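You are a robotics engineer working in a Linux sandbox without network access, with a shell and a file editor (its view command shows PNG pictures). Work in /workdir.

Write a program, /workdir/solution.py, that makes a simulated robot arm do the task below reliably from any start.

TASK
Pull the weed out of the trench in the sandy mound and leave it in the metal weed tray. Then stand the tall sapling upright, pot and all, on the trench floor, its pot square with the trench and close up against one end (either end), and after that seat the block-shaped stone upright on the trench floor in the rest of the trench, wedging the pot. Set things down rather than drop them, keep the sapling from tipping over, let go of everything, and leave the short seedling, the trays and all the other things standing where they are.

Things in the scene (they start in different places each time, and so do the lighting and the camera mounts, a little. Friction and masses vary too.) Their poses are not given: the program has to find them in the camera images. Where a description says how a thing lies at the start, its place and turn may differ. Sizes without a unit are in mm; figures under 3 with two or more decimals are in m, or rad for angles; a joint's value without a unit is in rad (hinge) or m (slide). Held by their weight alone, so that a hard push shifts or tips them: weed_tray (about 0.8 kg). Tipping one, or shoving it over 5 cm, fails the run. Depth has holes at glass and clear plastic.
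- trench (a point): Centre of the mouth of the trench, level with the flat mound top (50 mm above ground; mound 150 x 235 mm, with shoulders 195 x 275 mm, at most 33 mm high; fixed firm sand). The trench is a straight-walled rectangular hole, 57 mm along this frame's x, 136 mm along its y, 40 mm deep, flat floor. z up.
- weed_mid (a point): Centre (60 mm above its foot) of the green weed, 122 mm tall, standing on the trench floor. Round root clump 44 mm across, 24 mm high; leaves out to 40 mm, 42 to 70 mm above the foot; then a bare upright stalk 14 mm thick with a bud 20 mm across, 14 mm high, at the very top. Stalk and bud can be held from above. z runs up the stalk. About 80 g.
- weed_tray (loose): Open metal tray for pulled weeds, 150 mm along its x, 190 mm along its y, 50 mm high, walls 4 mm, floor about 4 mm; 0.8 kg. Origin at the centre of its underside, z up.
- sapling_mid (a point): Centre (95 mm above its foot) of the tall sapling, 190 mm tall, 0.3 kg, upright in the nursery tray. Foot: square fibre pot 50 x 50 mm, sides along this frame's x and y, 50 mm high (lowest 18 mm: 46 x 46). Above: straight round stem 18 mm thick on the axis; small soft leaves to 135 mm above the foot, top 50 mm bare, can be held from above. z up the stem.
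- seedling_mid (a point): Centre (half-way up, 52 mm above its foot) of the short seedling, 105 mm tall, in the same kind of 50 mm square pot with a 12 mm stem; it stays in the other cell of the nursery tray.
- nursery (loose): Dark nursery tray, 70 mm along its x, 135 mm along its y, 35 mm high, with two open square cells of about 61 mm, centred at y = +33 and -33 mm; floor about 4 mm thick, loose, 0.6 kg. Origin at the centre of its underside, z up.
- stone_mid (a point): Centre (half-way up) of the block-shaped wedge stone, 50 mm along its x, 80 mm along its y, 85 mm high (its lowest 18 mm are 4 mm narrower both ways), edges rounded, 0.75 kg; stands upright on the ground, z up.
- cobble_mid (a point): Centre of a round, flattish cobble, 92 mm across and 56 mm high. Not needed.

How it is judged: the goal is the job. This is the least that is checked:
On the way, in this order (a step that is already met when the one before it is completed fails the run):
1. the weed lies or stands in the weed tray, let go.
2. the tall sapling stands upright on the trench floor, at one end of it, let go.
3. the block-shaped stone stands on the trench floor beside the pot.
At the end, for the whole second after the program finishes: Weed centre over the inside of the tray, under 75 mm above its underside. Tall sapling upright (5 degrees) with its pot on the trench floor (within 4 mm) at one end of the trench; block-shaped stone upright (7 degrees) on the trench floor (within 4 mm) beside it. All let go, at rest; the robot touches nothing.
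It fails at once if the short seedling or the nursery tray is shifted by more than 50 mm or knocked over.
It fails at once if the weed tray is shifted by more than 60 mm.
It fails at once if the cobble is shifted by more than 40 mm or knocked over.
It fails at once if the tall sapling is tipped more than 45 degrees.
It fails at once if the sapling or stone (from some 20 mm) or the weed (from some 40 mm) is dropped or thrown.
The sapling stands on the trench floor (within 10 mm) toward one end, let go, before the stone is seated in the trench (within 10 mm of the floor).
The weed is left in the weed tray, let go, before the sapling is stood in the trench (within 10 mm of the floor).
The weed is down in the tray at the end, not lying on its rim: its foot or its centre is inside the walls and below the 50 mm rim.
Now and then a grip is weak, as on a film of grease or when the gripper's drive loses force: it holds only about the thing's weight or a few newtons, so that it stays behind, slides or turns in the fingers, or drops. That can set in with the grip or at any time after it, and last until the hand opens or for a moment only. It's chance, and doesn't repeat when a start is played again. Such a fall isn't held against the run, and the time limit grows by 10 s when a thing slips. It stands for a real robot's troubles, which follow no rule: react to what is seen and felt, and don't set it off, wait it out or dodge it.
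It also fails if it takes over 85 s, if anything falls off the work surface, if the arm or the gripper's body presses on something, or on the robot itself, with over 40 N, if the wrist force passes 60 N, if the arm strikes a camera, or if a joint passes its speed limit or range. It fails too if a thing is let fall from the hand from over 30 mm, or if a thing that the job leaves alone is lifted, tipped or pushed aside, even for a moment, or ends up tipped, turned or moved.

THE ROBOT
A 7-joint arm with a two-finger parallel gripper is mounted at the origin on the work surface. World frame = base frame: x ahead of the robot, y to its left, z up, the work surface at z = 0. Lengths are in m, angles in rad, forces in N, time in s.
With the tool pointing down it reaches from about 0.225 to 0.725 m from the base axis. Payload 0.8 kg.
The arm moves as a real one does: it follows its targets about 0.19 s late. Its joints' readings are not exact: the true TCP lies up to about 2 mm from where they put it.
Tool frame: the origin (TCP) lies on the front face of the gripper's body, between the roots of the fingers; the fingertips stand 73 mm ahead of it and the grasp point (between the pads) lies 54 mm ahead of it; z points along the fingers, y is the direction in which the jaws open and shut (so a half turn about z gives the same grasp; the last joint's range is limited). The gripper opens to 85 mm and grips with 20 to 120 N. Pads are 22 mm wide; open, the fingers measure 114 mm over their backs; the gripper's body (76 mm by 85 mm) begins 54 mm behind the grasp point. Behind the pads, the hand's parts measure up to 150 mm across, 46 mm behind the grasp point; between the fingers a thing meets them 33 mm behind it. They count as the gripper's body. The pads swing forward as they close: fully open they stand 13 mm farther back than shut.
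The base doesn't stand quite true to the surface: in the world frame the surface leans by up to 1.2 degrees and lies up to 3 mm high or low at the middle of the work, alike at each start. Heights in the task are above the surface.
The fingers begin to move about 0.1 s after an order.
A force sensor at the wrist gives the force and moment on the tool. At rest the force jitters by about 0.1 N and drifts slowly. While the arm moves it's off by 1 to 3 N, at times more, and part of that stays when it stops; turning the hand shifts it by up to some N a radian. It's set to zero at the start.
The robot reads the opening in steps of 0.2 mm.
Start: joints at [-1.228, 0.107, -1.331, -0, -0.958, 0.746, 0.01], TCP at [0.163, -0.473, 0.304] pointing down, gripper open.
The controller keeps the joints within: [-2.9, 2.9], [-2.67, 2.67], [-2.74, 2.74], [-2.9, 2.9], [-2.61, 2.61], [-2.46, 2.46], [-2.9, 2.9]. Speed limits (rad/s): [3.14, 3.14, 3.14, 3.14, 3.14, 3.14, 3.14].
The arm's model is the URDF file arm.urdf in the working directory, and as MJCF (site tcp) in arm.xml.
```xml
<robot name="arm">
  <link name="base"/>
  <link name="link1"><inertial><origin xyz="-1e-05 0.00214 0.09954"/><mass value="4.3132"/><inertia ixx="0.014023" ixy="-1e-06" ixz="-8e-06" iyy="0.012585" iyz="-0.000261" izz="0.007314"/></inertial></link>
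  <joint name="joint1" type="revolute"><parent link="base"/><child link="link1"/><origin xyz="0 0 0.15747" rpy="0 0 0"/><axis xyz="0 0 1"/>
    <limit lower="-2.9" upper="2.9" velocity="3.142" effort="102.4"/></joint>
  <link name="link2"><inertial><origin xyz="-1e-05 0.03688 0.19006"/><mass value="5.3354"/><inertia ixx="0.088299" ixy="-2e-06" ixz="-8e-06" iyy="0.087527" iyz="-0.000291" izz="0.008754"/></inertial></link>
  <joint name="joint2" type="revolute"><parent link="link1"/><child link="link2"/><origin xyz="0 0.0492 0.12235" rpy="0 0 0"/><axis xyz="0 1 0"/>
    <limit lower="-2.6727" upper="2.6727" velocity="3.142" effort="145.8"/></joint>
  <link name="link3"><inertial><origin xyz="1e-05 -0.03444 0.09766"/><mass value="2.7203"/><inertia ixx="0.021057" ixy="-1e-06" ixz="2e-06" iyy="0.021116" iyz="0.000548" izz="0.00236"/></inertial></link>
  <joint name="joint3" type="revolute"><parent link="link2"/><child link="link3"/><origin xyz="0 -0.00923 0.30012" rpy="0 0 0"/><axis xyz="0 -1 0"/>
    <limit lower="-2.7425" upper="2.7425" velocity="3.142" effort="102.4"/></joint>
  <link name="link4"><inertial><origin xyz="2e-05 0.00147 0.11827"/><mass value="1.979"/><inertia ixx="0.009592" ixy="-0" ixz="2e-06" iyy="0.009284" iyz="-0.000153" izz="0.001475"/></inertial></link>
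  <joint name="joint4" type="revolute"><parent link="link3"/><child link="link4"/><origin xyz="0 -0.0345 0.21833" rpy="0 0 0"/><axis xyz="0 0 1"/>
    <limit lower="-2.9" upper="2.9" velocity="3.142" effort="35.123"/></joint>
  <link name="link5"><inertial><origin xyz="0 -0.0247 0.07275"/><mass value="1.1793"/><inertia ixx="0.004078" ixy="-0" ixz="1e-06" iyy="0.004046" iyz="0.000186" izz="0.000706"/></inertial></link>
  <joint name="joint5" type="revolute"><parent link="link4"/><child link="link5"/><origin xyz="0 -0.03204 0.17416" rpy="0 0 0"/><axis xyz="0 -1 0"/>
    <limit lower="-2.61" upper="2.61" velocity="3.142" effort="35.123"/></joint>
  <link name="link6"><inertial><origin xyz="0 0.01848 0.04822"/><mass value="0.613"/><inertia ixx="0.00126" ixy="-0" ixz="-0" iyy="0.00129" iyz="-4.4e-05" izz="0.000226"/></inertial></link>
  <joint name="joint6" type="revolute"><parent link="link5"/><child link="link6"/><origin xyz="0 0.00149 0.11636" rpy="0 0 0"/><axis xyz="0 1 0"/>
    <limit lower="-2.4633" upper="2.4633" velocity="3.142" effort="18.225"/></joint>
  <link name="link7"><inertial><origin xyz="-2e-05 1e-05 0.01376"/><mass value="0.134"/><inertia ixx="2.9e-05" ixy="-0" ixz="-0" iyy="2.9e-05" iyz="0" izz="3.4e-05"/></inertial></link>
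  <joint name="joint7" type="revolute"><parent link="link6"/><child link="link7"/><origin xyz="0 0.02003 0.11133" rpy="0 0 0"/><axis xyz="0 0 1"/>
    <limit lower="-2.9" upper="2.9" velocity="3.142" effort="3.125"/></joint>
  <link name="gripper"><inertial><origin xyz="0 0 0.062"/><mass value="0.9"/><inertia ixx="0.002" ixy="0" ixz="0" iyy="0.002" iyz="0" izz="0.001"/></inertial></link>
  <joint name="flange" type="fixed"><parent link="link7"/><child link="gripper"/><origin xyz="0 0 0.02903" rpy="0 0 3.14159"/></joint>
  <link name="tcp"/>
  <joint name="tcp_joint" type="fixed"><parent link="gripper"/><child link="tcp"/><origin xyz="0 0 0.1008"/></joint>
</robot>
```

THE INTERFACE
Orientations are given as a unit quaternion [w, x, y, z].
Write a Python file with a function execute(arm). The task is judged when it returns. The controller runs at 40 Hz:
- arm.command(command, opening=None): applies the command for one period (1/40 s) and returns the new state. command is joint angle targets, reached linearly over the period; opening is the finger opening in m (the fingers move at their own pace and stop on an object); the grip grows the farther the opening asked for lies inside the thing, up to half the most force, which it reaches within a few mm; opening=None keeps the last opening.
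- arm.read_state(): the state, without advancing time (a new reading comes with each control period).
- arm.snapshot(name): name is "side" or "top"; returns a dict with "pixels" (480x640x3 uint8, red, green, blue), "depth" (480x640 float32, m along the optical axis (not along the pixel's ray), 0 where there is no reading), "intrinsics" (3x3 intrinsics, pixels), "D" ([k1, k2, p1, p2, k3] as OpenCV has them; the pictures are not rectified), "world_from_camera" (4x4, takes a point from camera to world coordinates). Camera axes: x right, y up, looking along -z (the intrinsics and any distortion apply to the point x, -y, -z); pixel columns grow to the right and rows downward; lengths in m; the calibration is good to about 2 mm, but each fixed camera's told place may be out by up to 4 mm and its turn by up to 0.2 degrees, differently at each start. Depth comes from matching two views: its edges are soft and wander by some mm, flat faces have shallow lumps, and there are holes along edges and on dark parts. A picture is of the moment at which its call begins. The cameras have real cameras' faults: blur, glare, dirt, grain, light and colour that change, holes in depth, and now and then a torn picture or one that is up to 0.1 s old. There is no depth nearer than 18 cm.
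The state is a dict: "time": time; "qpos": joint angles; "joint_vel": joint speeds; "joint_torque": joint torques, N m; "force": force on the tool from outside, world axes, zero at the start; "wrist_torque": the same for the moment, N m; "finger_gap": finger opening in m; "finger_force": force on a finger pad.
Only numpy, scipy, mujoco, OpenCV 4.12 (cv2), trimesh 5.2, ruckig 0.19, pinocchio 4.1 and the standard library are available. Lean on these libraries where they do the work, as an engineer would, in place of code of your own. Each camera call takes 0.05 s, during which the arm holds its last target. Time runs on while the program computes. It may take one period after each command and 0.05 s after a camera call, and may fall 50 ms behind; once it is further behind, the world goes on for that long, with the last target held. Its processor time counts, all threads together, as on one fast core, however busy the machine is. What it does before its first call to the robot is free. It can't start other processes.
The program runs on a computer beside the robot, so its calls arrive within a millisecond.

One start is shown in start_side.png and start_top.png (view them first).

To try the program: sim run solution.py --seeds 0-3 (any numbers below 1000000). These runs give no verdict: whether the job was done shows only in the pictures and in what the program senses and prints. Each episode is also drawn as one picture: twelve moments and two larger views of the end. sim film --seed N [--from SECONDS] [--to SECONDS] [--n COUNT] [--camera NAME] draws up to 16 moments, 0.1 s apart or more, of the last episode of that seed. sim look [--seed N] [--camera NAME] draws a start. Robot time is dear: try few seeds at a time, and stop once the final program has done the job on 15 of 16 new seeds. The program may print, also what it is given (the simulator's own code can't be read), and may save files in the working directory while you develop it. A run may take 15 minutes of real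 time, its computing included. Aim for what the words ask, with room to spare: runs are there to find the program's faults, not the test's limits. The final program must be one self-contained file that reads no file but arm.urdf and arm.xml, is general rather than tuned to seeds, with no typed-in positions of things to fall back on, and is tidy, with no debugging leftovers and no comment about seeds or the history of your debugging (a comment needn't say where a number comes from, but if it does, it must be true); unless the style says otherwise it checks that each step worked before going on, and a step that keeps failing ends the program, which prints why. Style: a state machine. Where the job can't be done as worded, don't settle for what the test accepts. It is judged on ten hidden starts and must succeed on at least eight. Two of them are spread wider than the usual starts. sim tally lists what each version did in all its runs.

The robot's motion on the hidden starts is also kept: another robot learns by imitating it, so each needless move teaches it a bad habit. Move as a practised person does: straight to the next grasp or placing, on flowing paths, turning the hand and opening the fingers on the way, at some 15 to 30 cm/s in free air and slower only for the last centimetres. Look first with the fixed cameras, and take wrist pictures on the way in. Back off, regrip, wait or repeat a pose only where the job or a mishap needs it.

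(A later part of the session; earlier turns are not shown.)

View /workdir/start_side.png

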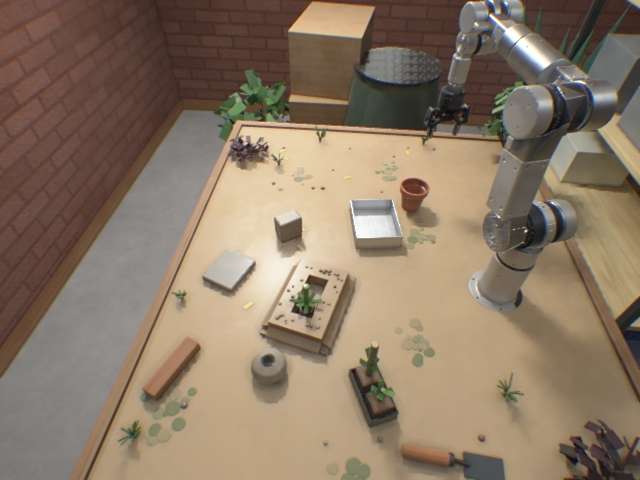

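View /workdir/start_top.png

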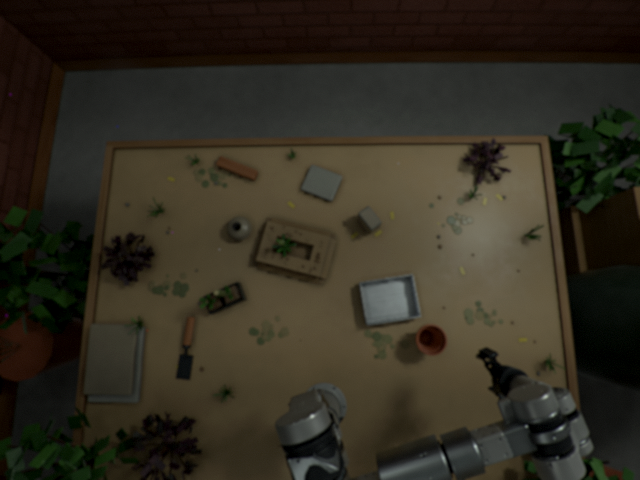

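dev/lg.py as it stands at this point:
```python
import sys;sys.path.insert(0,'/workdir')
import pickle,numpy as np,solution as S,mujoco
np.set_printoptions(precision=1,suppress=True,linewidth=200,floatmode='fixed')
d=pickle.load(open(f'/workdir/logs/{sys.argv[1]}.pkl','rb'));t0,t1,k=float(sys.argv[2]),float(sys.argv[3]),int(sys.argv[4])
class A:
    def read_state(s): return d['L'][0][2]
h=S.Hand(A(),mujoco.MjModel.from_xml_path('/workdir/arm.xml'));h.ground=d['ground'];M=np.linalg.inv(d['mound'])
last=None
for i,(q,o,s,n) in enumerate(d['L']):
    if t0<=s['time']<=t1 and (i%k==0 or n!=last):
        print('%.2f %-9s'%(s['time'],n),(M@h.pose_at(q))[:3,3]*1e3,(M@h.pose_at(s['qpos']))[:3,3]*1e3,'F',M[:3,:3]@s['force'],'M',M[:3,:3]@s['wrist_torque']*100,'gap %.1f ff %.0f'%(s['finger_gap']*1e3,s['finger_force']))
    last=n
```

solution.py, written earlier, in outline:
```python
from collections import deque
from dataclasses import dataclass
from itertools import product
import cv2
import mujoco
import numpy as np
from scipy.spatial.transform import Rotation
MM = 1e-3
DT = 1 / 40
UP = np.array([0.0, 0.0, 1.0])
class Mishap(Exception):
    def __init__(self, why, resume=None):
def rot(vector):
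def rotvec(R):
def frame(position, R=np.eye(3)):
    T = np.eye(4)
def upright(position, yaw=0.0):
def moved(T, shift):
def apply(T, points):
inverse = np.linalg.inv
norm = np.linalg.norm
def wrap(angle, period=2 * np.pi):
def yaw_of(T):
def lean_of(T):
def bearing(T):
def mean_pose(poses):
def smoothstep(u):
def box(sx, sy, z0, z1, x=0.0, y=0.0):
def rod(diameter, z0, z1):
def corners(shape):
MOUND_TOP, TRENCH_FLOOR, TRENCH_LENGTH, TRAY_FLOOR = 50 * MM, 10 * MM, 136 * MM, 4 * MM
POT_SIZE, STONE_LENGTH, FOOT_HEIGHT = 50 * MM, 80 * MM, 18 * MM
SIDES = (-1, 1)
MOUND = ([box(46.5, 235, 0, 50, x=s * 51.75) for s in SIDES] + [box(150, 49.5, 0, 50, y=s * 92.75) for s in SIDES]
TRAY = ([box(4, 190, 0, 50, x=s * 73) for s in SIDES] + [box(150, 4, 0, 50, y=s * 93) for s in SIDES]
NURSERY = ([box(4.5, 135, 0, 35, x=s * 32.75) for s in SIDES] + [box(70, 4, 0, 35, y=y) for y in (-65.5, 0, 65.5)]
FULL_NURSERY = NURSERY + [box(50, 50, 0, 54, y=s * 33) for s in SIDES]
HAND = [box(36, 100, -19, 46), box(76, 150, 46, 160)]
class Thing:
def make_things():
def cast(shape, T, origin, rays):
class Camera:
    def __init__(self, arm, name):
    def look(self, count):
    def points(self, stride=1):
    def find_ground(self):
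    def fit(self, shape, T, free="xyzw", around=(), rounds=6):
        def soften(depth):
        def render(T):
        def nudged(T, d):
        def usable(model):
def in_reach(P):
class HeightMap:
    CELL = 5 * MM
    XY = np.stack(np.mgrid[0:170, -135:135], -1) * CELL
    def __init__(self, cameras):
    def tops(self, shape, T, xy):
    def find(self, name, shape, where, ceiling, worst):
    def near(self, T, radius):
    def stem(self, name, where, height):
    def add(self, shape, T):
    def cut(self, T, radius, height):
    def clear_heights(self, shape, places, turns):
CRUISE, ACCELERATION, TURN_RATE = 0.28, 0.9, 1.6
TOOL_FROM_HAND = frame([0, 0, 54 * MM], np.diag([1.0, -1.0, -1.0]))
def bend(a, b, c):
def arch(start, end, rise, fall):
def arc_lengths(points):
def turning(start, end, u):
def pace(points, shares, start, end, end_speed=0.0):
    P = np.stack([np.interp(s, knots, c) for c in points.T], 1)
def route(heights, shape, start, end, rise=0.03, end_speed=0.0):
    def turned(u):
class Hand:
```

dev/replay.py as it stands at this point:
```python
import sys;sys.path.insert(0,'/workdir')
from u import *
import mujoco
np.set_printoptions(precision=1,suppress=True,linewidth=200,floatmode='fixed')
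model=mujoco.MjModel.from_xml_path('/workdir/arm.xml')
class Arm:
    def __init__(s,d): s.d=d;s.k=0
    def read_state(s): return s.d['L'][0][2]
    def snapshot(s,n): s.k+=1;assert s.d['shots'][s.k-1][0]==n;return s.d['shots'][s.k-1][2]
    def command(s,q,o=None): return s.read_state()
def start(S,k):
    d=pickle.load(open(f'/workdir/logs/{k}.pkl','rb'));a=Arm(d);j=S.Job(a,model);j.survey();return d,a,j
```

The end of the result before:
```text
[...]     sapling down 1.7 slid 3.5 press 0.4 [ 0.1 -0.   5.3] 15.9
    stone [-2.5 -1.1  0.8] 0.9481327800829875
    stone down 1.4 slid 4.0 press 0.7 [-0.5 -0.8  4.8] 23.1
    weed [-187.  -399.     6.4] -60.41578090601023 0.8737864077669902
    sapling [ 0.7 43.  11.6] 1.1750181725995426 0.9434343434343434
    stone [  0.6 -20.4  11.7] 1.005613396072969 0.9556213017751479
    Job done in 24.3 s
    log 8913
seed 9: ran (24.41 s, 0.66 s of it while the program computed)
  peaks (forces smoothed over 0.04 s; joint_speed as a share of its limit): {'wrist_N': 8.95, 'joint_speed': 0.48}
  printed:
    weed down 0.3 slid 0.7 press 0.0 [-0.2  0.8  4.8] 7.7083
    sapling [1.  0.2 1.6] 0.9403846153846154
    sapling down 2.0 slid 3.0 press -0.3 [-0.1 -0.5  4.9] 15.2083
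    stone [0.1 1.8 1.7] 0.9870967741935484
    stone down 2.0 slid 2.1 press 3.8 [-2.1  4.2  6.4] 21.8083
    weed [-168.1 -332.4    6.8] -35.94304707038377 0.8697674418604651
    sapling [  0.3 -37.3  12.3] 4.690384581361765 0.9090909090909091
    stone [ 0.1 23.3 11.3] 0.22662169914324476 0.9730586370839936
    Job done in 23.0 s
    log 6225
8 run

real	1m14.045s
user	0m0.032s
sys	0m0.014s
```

```bash
cd /workdir; cat > dev/g.py <<'E'
import pickle,sys,numpy as np,itertools
for k in sys.argv[1:]:
    d=pickle.load(open(f'/workdir/logs/{k}.pkl','rb'));o=[]
    for n,g in itertools.groupby(d['L'],lambda x:x[3] in('carry','line_up','set_down')):
        if n:
            g=list(g)[3:];ff=np.array([x[2]['finger_force'] for x in g]);gp=np.array([x[2]['finger_gap'] for x in g])*1e3
            o.append('ff %.0f-%.0f gap %.1f-%.1f'%(ff.min(),ff.max(),gp.min(),gp.max()))
    print(k,' | '.join(o))
E
python dev/g.py 3632 9991 4546 0978 6596 1277 5772 6659 8913 6225; python dev/lg.py 1277 11.3 14.2 2
cat > dev/sq.py <<'E'
from replay import *
import solution as S
ims=[]
for k in sys.argv[1:]:
    d,a,j=start(S,k);sh=[x[2] for x in d['shots'] if x[0]=='side']
    rgb=np.mean([s['pixels'][:,:,::-1] for s in sh[-2:]],0).astype(np.float32)
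    sg=np.sign(j.to_end@j.mound[:3,1])
    y,x=np.mgrid[-.055:.055:.0003,.055:-.055:-.0003]
    P=np.stack([x,y+sg*.043,0*x+.06],-1).reshape(-1,3)
    c=S.apply(S.inverse(j.side.pose)@j.mound,P)*[1,-1,-1]
    uv=cv2.projectPoints(c,np.zeros(3),np.zeros(3),j.side.K,j.side.D)[0].reshape(*x.shape,2).astype(np.float32)
    im=cv2.remap(rgb,uv,None,cv2.INTER_CUBIC);im=np.clip(im/np.percentile(im,98)*255,0,255).astype(np.uint8)
    n=im.shape[0]//2;r=int(.025/.0003)
    for sx in(-1,1):
        for sy in(-1,1): cv2.drawMarker(im,(n+sx*r,n+sy*r),(255,0,0),0,10)
    cv2.putText(im,k,(5,20),0,.7,(0,0,255),2);ims.append(im)
while len(ims)%5: ims.append(0*im)
cv2.imwrite('dev/o.png',np.vstack([np.hstack(ims[i:i+5]) for i in range(0,len(ims),5)]))
E
python dev/sq.py 3632 9991 4546 0978 6596 1277 5772 6659 8913 6225
```

View /workdir/dev/o.png

```text
3632 ff 58-59 gap 18.0-18.3 | ff 58-59 gap 16.6-16.6 | ff 30-72 gap 49.1-49.6
9991 ff 58-59 gap 18.3-18.3 | ff 59-59 gap 16.6-16.6 | ff 65-67 gap 49.4-49.4
4546 ff 58-59 gap 18.0-18.0 | ff 58-59 gap 16.6-16.6 | ff 67-68 gap 49.1-49.1
0978 ff 58-59 gap 18.0-18.0 | ff 58-60 gap 16.6-16.6 | ff 66-67 gap 49.1-49.1
6596 ff 58-59 gap 18.0-18.0 | ff 58-59 gap 16.6-16.6 | ff 65-66 gap 49.4-49.4
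1277 ff 58-59 gap 18.0-18.0 | ff 18-63 gap 16.6-17.6 | ff 66-67 gap 49.4-49.4
5772 ff 7-59 gap 17.8-19.7 | ff 58-59 gap 16.6-16.6 | ff 66-67 gap 49.1-49.1
6659 ff 58-60 gap 18.0-18.0 | ff 58-60 gap 16.6-16.6 | ff 65-66 gap 49.4-49.4
8913 ff 58-59 gap 18.0-18.0 | ff 58-60 gap 16.6-16.6 | ff 67-69 gap 49.1-49.1
6225 ff 58-59 gap 18.0-18.0 | ff 58-60 gap 16.6-16.6 | ff 67-68 gap 49.4-49.4
11.34 reach     [-197.7  230.8  170.8] [-197.7  229.5  184.9] F [ 0.3 -1.0 -0.4] M [-2.6 -2.8  3.5] gap 48.0 ff 0
11.39 reach     [-197.7  230.8  169.6] [-197.5  229.9  180.8] F [ 0.0 -0.5 -0.2] M [-2.5 -0.3  3.2] gap 48.0 ff 0
11.44 reach     [-197.7  230.8  169.0] [-197.4  230.1  177.3] F [ 0.3 -0.8  0.0] M [-3.7 -2.8  3.7] gap 48.0 ff 0
11.49 reach     [-197.7  230.8  169.0] [-197.5  230.2  174.4] F [-0.1 -0.7 -0.3] M [-4.4 -1.1  4.5] gap 48.0 ff 0
11.54 close     [-197.7  230.8  169.0] [-197.6  230.2  172.3] F [ 0.3 -1.2 -0.1] M [-3.0 -3.2  3.7] gap 48.0 ff 0
11.59 close     [-197.7  230.8  169.0] [-197.6  230.4  171.1] F [ 0.5 -0.5 -0.1] M [-2.2 -2.3  3.0] gap 48.0 ff 0
11.64 close     [-197.7  230.8  169.0] [-197.5  230.6  170.5] F [ 0.2 -0.8  0.3] M [-3.3 -0.2  3.6] gap 45.6 ff 0
11.69 close     [-197.7  230.8  169.0] [-197.4  230.8  170.3] F [ 0.1 -0.9  0.6] M [-2.6 -1.3  4.0] gap 38.4 ff 0
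11.74 close     [-197.7  230.8  169.0] [-197.4  230.9  170.1] F [ 0.2 -0.9 -0.0] M [-4.4 -0.0  4.2] gap 30.9 ff 0
11.79 close     [-197.7  230.8  169.0] [-197.5  230.9  169.9] F [-0.3 -1.1  0.1] M [-5.4 -0.1  4.7] gap 23.4 ff 0
11.84 close     [-197.7  230.8  169.0] [-197.6  231.0  169.9] F [-1.3 -1.2  0.7] M [-16.8   4.5   5.0] gap 16.6 ff 60
11.87 carry     [-197.7  230.8  169.7] [-197.4  231.1  170.0] F [ 0.3 -1.0 -1.4] M [-2.9 -4.3  4.5] gap 16.6 ff 58
11.89 carry     [-197.7  230.8  170.4] [-197.3  231.2  169.9] F [ 0.5 -0.8 -0.8] M [-7.5 -6.6  4.3] gap 16.6 ff 59
11.94 carry     [-197.7  230.8  172.8] [-197.3  231.2  169.9] F [ 0.3 -0.7  0.7] M [-0.9 -4.1  5.2] gap 16.6 ff 59
11.99 carry     [-197.7  230.8  176.4] [-197.3  231.3  169.9] F [ 0.4 -0.7  1.1] M [-6.0 -5.9  4.6] gap 16.6 ff 59
12.04 carry     [-197.7  230.8  180.8] [-197.4  231.1  169.9] F [ 0.6 -0.4 -0.7] M [  3.9 -18.9   4.6] gap 16.6 ff 59
12.09 carry     [-197.7  230.8  186.1] [-198.1  230.4  169.9] F [ 0.8 -0.4 -2.7] M [  8.3 -10.5   3.6] gap 16.6 ff 59
12.14 carry     [-197.7  230.8  192.5] [-199.3  229.0  170.9] F [-0.1 -0.9 -3.3] M [-7.0 -0.1  4.6] gap 16.6 ff 59
12.19 carry     [-197.7  230.8  200.4] [-200.1  228.2  174.2] F [-0.0 -1.8 -3.4] M [-7.1  4.2  2.7] gap 16.6 ff 58
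12.24 carry     [-197.7  230.8  210.0] [-199.4  229.0  179.9] F [ 0.3 -1.4 -2.8] M [-7.7 -1.5  5.1] gap 16.6 ff 59
12.29 carry     [-197.7  230.8  220.5] [-198.4  230.3  187.4] F [ 0.2 -0.2 -2.8] M [ 1.0 -3.8  4.2] gap 16.6 ff 59
12.34 carry     [-196.8  229.9  229.1] [-198.0  230.9  195.9] F [-0.1 -0.3 -2.3] M [ 1.8 -6.3  4.5] gap 16.6 ff 59
12.39 carry     [-193.6  226.8  236.3] [-198.0  231.0  205.0] F [ 0.7 -1.6 -2.4] M [-6.5 -2.1  5.4] gap 16.6 ff 59
12.44 carry     [-187.9  221.2  242.5] [-197.9  231.1  214.3] F [-0.3 -0.8 -2.5] M [-3.9  1.7  4.8] gap 16.6 ff 59
12.49 carry     [-179.8  213.4  247.4] [-196.8  230.9  223.1] F [-0.8  0.0 -1.8] M [7.0 6.8 3.7] gap 16.6 ff 58
12.54 carry     [-170.2  204.1  250.9] [-194.1  228.8  231.0] F [-0.7  0.0 -2.5] M [13.9 12.7  4.0] gap 16.6 ff 58
12.59 carry     [-160.4  194.6  253.0] [-189.3  224.1  237.7] F [-0.9  0.1 -1.7] M [ 8.6 12.9  4.3] gap 16.6 ff 58
12.64 carry     [-150.5  185.0  254.3] [-182.5  217.2  243.0] F [ 0.2 -1.2 -2.7] M [3.1 4.7 4.7] gap 16.6 ff 58
12.69 carry     [-140.7  175.5  254.9] [-174.3  209.3  247.1] F [-0.2 -0.6 -2.3] M [-1.5  1.9  3.6] gap 16.6 ff 58
12.74 carry     [-131.3  166.4  255.4] [-165.6  200.9  250.1] F [ 0.4  0.0 -2.5] M [1.2 1.4 2.2] gap 16.6 ff 58
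12.79 carry     [-121.8  157.2  255.9] [-156.6  191.9  252.6] F [ 0.6 -1.0 -1.9] M [ 0.6 -0.4  3.1] gap 16.6 ff 58
12.84 carry     [-112.3  148.0  256.4] [-147.3  182.7  254.8] F [-0.1 -0.2 -2.4] M [-2.8  1.1  3.1] gap 16.6 ff 58
12.89 carry     [-102.9  138.9  256.9] [-137.9  173.4  256.3] F [ 0.3 -1.3 -2.6] M [-1.4 -4.6  3.7] gap 16.6 ff 58
12.94 carry     [-93.4 129.7 257.4] [-128.8  163.9  257.0] F [ 0.2 -1.5 -2.6] M [-4.4 -1.8  3.8] gap 16.6 ff 58
12.99 carry     [-83.9 120.5 258.0] [-119.8  154.5  257.4] F [-1.5 -0.9 -3.1] M [-5.4  0.7  3.4] gap 16.6 ff 58
13.04 carry     [-74.5 111.3 258.5] [-110.4  145.3  257.8] F [-0.7 -0.8 -2.8] M [-3.1  1.4  3.2] gap 16.6 ff 58
13.09 carry     [-65.0 102.2 259.0] [-100.8  136.3  258.4] F [-0.3  0.1 -2.5] M [-2.8  1.1  3.6] gap 16.6 ff 58
13.14 carry     [-55.5  93.0 259.5] [-91.3 127.1 259.0] F [-0.9  0.4 -2.8] M [-2.5 -0.5  2.0] gap 16.6 ff 58
13.19 carry     [-45.7  83.4 259.8] [-81.9 118.0 259.5] F [-0.7 -0.2 -3.7] M [-0.8 -2.5  1.3] gap 16.6 ff 58
13.24 carry     [-35.7  73.8 259.5] [-72.5 108.8 260.0] F [ 0.0 -0.2 -3.3] M [-2.9 -0.1  2.2] gap 16.6 ff 58
13.29 carry     [-26.3  64.7 258.3] [-63.0  99.6 260.4] F [-1.1  0.5 -3.0] M [-0.5  1.5  1.4] gap 16.6 ff 58
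13.34 carry     [-18.4  57.1 256.3] [-53.2  90.3 260.6] F [-0.3  0.2 -2.2] M [-2.9 -0.0  2.5] gap 17.3 ff 27
13.39 carry     [-12.2  51.0 253.6] [-43.3  81.0 260.5] F [-0.7 -0.7 -0.8] M [-4.2 -1.1  2.9] gap 17.6 ff 18
13.44 carry     [ -7.3  46.3 250.3] [-33.9  71.8 259.6] F [ 0.8 -0.4 -1.8] M [ -6.7 -11.0   0.8] gap 16.6 ff 58
13.49 carry     [ -3.9  43.0 246.5] [-25.7  63.4 257.6] F [ 0.7 -1.3 -1.7] M [-6.7 -8.9  1.4] gap 16.6 ff 58
13.54 carry     [ -1.7  40.9 242.5] [-18.9  56.4 255.2] F [ 0.2 -1.6 -1.6] M [-12.0  -8.4   1.9] gap 16.6 ff 58
13.59 carry     [ -0.5  39.7 238.7] [-13.2  50.8 252.2] F [ 0.4 -0.8 -1.7] M [ -9.6 -10.6   0.6] gap 16.6 ff 58
13.64 carry     [  0.1  39.2 235.4] [ -9.0  46.5 248.8] F [ 0.5 -0.9 -2.4] M [ -9.9 -12.6   1.3] gap 16.6 ff 58
13.69 carry     [  0.2  39.0 232.6] [ -6.3  43.6 245.1] F [-0.2 -1.7 -3.3] M [-12.8  -0.7   2.6] gap 16.6 ff 58
13.74 carry     [  0.2  39.0 231.0] [ -3.9  42.1 241.9] F [ 0.7 -1.6 -2.8] M [-7.9 -3.9  2.0] gap 16.6 ff 58
13.79 carry     [  0.2  39.0 229.9] [ -1.9  41.4 239.3] F [ 0.4 -0.7 -2.7] M [-1.0 -9.5  0.0] gap 16.6 ff 58
13.82 line_up   [  0.2  39.0 229.9] [ -1.2  41.2 238.0] F [ 0.5 -0.6 -2.6] M [  0.1 -10.9   0.7] gap 16.6 ff 58
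13.84 line_up   [  0.2  39.0 229.9] [ -0.9  41.0 236.8] F [ 0.6 -0.9 -2.2] M [-2.3 -9.0  1.6] gap 16.6 ff 58
13.89 line_up   [  0.2  39.0 229.9] [ -0.9  40.7 234.4] F [ 0.0 -0.5 -2.5] M [-0.1 -3.3  0.6] gap 16.6 ff 58
13.94 line_up   [  0.2  39.0 229.9] [ -1.1  40.3 232.5] F [-0.2 -0.8 -2.8] M [-2.7  1.8  2.2] gap 16.6 ff 58
13.99 line_up   [  0.2  39.0 229.9] [ -1.0  40.2 231.3] F [-0.1 -0.7 -2.3] M [-1.3  2.3  1.6] gap 16.6 ff 58
14.14 set_down  [  0.3  40.0 229.7] [  0.2  39.8 231.0] F [-0.3 -0.6 -2.2] M [-0.9 -1.2  1.6] gap 16.6 ff 58
14.19 set_down  [  0.4  41.6 229.1] [  0.2  39.6 230.8] F [-0.2 -0.5 -2.4] M [ 0.2 -0.5  1.7] gap 16.6 ff 58
```

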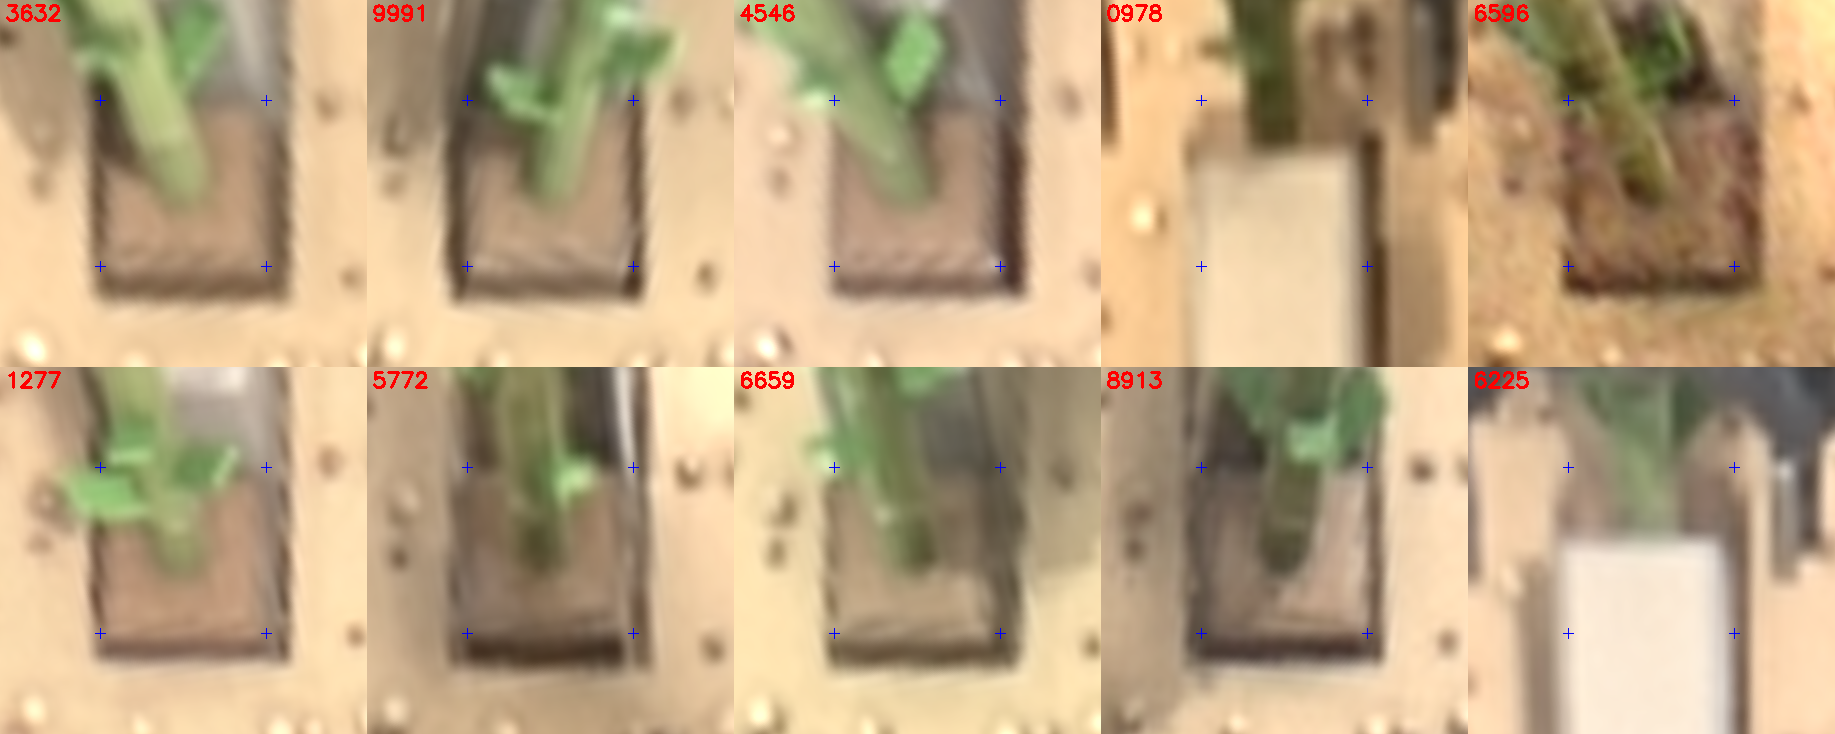

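```bash
cd /workdir; cat > dev/t6.py <<'E'
from replay import *
import solution as S,time
for k in sys.argv[1:]:
    d,a,j=start(S,k);M=S.inverse(j.mound);out=[]
    sap=S.moved(j.mound,j.to_end*.043+.01*S.UP)
    for th,ar in((j.sapling,[]),(j.stone,[(j.sapling.shape,sap)])):
        j.side.look(2);H=j.hand.pose_at(d['shots'][a.k-1][1]['qpos'])
        E=S.frame(H[:3,3]-th.grip_height*S.UP,j.mound[:3,:3]);t=time.process_time()
        T0,ag0=j.side.fit(th.shape,E,'xyz',[(S.MOUND,j.mound)]+ar);t1=time.process_time()
        T,ag=j.side.fit(th.shape,T0,'xyzuvw',[(S.MOUND,j.mound)]+ar,4);out+=[(M@(T-T0))[:3,3]*1e3,np.degrees(S.rotvec((M@T)[:3,:3])),'%.2f %.2f %dms %dms |'%(ag0,ag,(t1-t)*1e3,(time.process_time()-t1)*1e3)]
    print(k,*out)
E
OMP_NUM_THREADS=1 OPENBLAS_NUM_THREADS=1 python dev/t6.py 3632 9991 4546 0978 6596 1277 5772 6659 8913 6225;  python dev/lg.py 5772 3.9 6.9 3
```

```text
3632 [ 1.2 -0.3 -0.0] [-0.4 -1.4 -1.6] 0.96 0.98 8ms 9ms | [0.5 2.8 0.0] [ 4.1 -1.8 -4.9] 0.94 0.93 6ms 7ms |
9991 [-0.4 -0.8 -0.1] [-1.6  0.6  0.4] 0.97 0.96 7ms 8ms | [ 1.7 -2.4  0.5] [-1.7 -0.1  5.8] 0.95 0.94 6ms 6ms |
4546 [ 0.6  0.6 -0.1] [ 0.7 -0.6  1.3] 0.94 0.96 7ms 7ms | [ 1.1 -2.3  0.4] [-2.6 -2.4 -1.0] 0.91 0.94 5ms 6ms |
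0978 [ 0.1 -0.9 -0.1] [-1.4 -0.2 -1.3] 0.95 0.95 7ms 7ms | [-2.2 -1.2 -0.0] [-1.7  1.3 -3.7] 0.97 0.98 6ms 6ms |
6596 [ 1.3 -0.6 -0.1] [-1.3 -1.9 -0.6] 0.94 0.93 9ms 9ms | [-0.8  0.6  0.0] [ 0.8  1.0 -1.8] 0.95 0.95 7ms 7ms |
1277 [ 1.4 -1.0 -0.1] [-1.8 -1.6 -1.4] 0.96 0.96 8ms 9ms | [-1.0 -3.0  0.5] [-2.7 -1.5 -5.8] 0.94 0.94 7ms 7ms |
5772 [ 0.7 -1.4 -0.1] [-2.3 -0.7  1.9] 0.92 0.95 7ms 7ms | [-2.8 -0.6  0.4] [ 0.8  1.9 -5.9] 0.94 0.89 5ms 6ms |
6659 [ 0.0  0.3 -0.0] [ 0.2 -0.0  3.9] 0.94 0.97 8ms 9ms | [-0.4 -1.4  0.4] [-0.7 -1.6 -5.9] 0.87 0.90 6ms 7ms |
8913 [-0.3 -1.0 -0.2] [-1.6  0.4  4.4] 0.92 0.95 8ms 9ms | [1.6 0.7 0.1] [ 1.6 -1.4  2.5] 0.97 0.94 6ms 8ms |
6225 [-1.2 -0.9 -0.3] [-1.9  0.9 -4.3] 0.94 0.95 6ms 9ms | [-2.0  2.1 -0.3] [ 2.8  1.1 -3.0] 0.99 0.96 5ms 6ms |
3.91 close     [  4.3  19.7 116.0] [  3.9  19.4 119.1] F [-1.1  0.2 -0.6] M [ 3.1  1.9 -2.9] gap 50.1 ff 0
3.93 close     [  4.3  19.7 116.0] [  4.0  19.4 118.5] F [-0.6  0.2 -0.6] M [ 2.7  1.9 -3.0] gap 50.1 ff 0
4.01 close     [  4.3  19.7 116.0] [  4.3  19.5 117.4] F [-1.0  0.1 -0.4] M [ 2.0  1.3 -2.3] gap 47.5 ff 0
4.08 close     [  4.3  19.7 116.0] [  4.6  19.5 117.1] F [-1.0 -0.1  0.1] M [ 0.5  1.5 -2.6] gap 36.7 ff 0
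4.16 close     [  4.3  19.7 116.0] [  4.6  19.6 116.8] F [-0.8 -0.1  0.1] M [ 0.5  2.0 -2.1] gap 25.5 ff 0
4.23 carry     [  4.3  19.7 116.7] [  4.8  19.5 116.8] F [-0.5 -0.2 -0.4] M [ 1.2  0.4 -1.1] gap 18.0 ff 58
4.31 carry     [  4.3  19.7 119.9] [  4.9  19.5 116.8] F [-0.8 -0.5  0.9] M [-4.4  0.4 -2.3] gap 18.0 ff 58
4.38 carry     [  4.3  19.7 125.6] [  4.8  19.5 116.8] F [-0.7 -0.6  0.7] M [-3.1  0.5 -2.2] gap 18.0 ff 58
4.46 carry     [  4.3  19.7 133.3] [  3.5  19.7 117.0] F [-0.6  0.0 -2.1] M [ 3.2 -3.2 -2.6] gap 18.0 ff 58
4.53 carry     [  4.3  19.7 143.7] [  1.3  19.8 120.5] F [-2.3 -0.4 -1.9] M [ 0.2  9.7 -3.4] gap 18.0 ff 58
4.61 carry     [  4.3  19.7 157.6] [  2.9  19.7 128.8] F [-0.9 -0.4 -1.3] M [-0.1  0.0 -2.3] gap 18.0 ff 58
4.68 carry     [  4.2  19.4 172.3] [  4.0  19.8 139.7] F [-1.5 -0.4 -1.2] M [ 2.7 -0.8 -4.0] gap 18.0 ff 58
4.76 carry     [  2.5  14.1 182.5] [  4.0  19.7 152.5] F [-0.8 -0.6 -0.7] M [ 0.9  5.5 -3.1] gap 18.0 ff 58
4.83 carry     [ -1.4   1.6 189.4] [  4.9  19.4 166.2] F [ 0.1  0.7 -0.7] M [10.0 -2.4 -1.3] gap 18.0 ff 58
4.91 carry     [ -7.1 -16.9 192.5] [  4.1  15.0 177.7] F [ 0.2  1.6 -0.6] M [13.4 -2.6 -2.3] gap 18.0 ff 58
4.98 carry     [-13.3 -36.9 192.5] [  0.5   4.3 185.3] F [-0.5  0.7 -1.0] M [10.9  1.0 -3.0] gap 18.0 ff 58
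5.06 carry     [-19.5 -56.8 190.8] [ -4.3 -11.0 190.0] F [-0.9  0.7  0.1] M [ 7.2  6.8 -2.2] gap 18.0 ff 58
5.13 carry     [-25.7 -76.6 188.8] [ -8.6 -29.3 193.3] F [ 0.6 -0.1 -1.2] M [ 4.3 -2.4 -2.6] gap 18.0 ff 58
5.21 carry     [-31.9 -96.5 186.7] [-14.8 -48.5 193.4] F [-1.4 -0.2 -0.8] M [ 1.4  3.7 -2.0] gap 18.0 ff 58
5.28 carry     [ -38.1 -116.4  184.7] [-21.3 -67.9 191.6] F [-0.9  0.8 -1.5] M [ 2.2  3.6 -2.8] gap 18.0 ff 58
5.36 carry     [ -44.2 -136.2  182.6] [-27.5 -87.6 190.0] F [ 0.4  0.5 -2.5] M [ 2.1  2.7 -1.9] gap 18.0 ff 58
5.43 carry     [ -50.4 -156.1  180.6] [ -33.8 -107.5  188.1] F [ 0.2 -0.0 -1.2] M [ 0.8  0.7 -0.9] gap 18.0 ff 58
5.51 carry     [ -56.6 -176.0  178.5] [ -40.7 -127.0  186.2] F [0.1 0.2 0.2] M [ 3.6  2.0 -2.5] gap 18.0 ff 58
5.58 carry     [ -62.8 -195.8  175.9] [ -46.9 -146.9  185.0] F [ 0.0 -0.6  0.2] M [ 3.6  0.3 -0.9] gap 18.0 ff 58
5.66 carry     [ -68.9 -215.4  172.2] [ -53.2 -166.6  182.3] F [0.1 0.7 0.5] M [ 0.0 -1.3 -1.4] gap 18.5 ff 32
5.73 carry     [ -74.9 -234.7  167.0] [ -60.6 -185.8  178.5] F [-1.2  0.5 -0.4] M [ 4.1  3.3 -2.6] gap 19.7 ff 8
5.81 carry     [ -80.4 -252.5  159.8] [ -66.4 -205.5  175.2] F [-1.5 -0.0  0.2] M [ 2.4  2.1 -0.6] gap 18.0 ff 58
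5.88 carry     [ -84.4 -265.2  151.8] [ -72.0 -225.1  170.7] F [ 0.2  0.1 -0.9] M [-0.5 -0.1 -1.2] gap 18.0 ff 58
5.96 carry     [ -86.9 -273.1  143.9] [ -77.8 -242.8  164.3] F [-0.9 -0.3 -0.0] M [-5.0  2.8 -2.0] gap 18.0 ff 58
6.03 carry     [ -88.2 -277.5  136.7] [ -82.7 -256.7  156.7] F [-0.7 -0.5 -0.9] M [-4.4  2.4 -1.8] gap 17.8 ff 58
6.11 carry     [ -88.8 -279.5  130.8] [ -85.8 -266.7  149.4] F [-2.2 -0.4 -0.9] M [-2.4  8.0 -1.3] gap 17.8 ff 58
6.18 carry     [ -89.1 -280.3  126.2] [ -86.3 -274.0  143.1] F [-0.9 -0.9 -0.6] M [-6.1 -1.7  0.1] gap 17.8 ff 58
6.26 carry     [ -89.2 -280.6  122.7] [ -87.5 -277.3  136.3] F [-0.8  0.1 -0.3] M [-1.8  2.4 -1.5] gap 17.8 ff 58
6.28 set_down  [ -89.2 -280.6  121.6] [ -88.0 -277.8  134.1] F [-0.8 -0.1 -0.1] M [ 0.1  3.1 -2.1] gap 17.8 ff 58
6.33 set_down  [ -89.2 -280.6  119.1] [ -88.7 -278.4  130.0] F [-0.9  0.2 -1.4] M [ 1.3  2.7 -1.8] gap 17.8 ff 58
6.41 set_down  [ -89.2 -280.6  116.2] [ -88.8 -279.4  125.5] F [-1.0  0.3 -1.2] M [0.5 1.7 0.5] gap 17.8 ff 58
6.48 set_down  [ -89.2 -280.6  114.0] [ -88.6 -280.0  121.9] F [-0.6  0.2 -1.2] M [ 0.7  0.4 -1.1] gap 17.8 ff 58
6.56 set_down  [ -89.2 -280.6  112.4] [ -88.8 -280.1  118.5] F [-0.8 -0.1 -1.1] M [ 1.6  0.6 -1.6] gap 17.8 ff 58
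6.63 set_down  [ -89.2 -280.6  111.1] [ -89.0 -280.2  115.7] F [-0.8 -0.3 -1.5] M [ 1.7  1.6 -0.3] gap 17.8 ff 58
6.71 set_down  [ -89.1 -280.2  115.3] [ -88.7 -280.6  115.3] F [-0.9  0.7  3.1] M [13.7  9.6 -0.3] gap 18.0 ff 59
6.73 release   [ -89.1 -280.2  115.3] [ -88.3 -280.9  115.3] F [-1.1  1.2  7.5] M [20.3 22.4 -1.9] gap 18.0 ff 59
6.78 release   [ -89.1 -280.2  115.3] [ -88.2 -281.1  115.3] F [-1.1  1.3  6.3] M [24.0 14.9 -1.1] gap 18.0 ff 59
6.86 release   [ -89.1 -280.2  115.3] [ -88.0 -281.1  114.3] F [ 0.6 -0.4  0.4] M [-2.3 -5.4 -1.4] gap 23.9 ff 0
```

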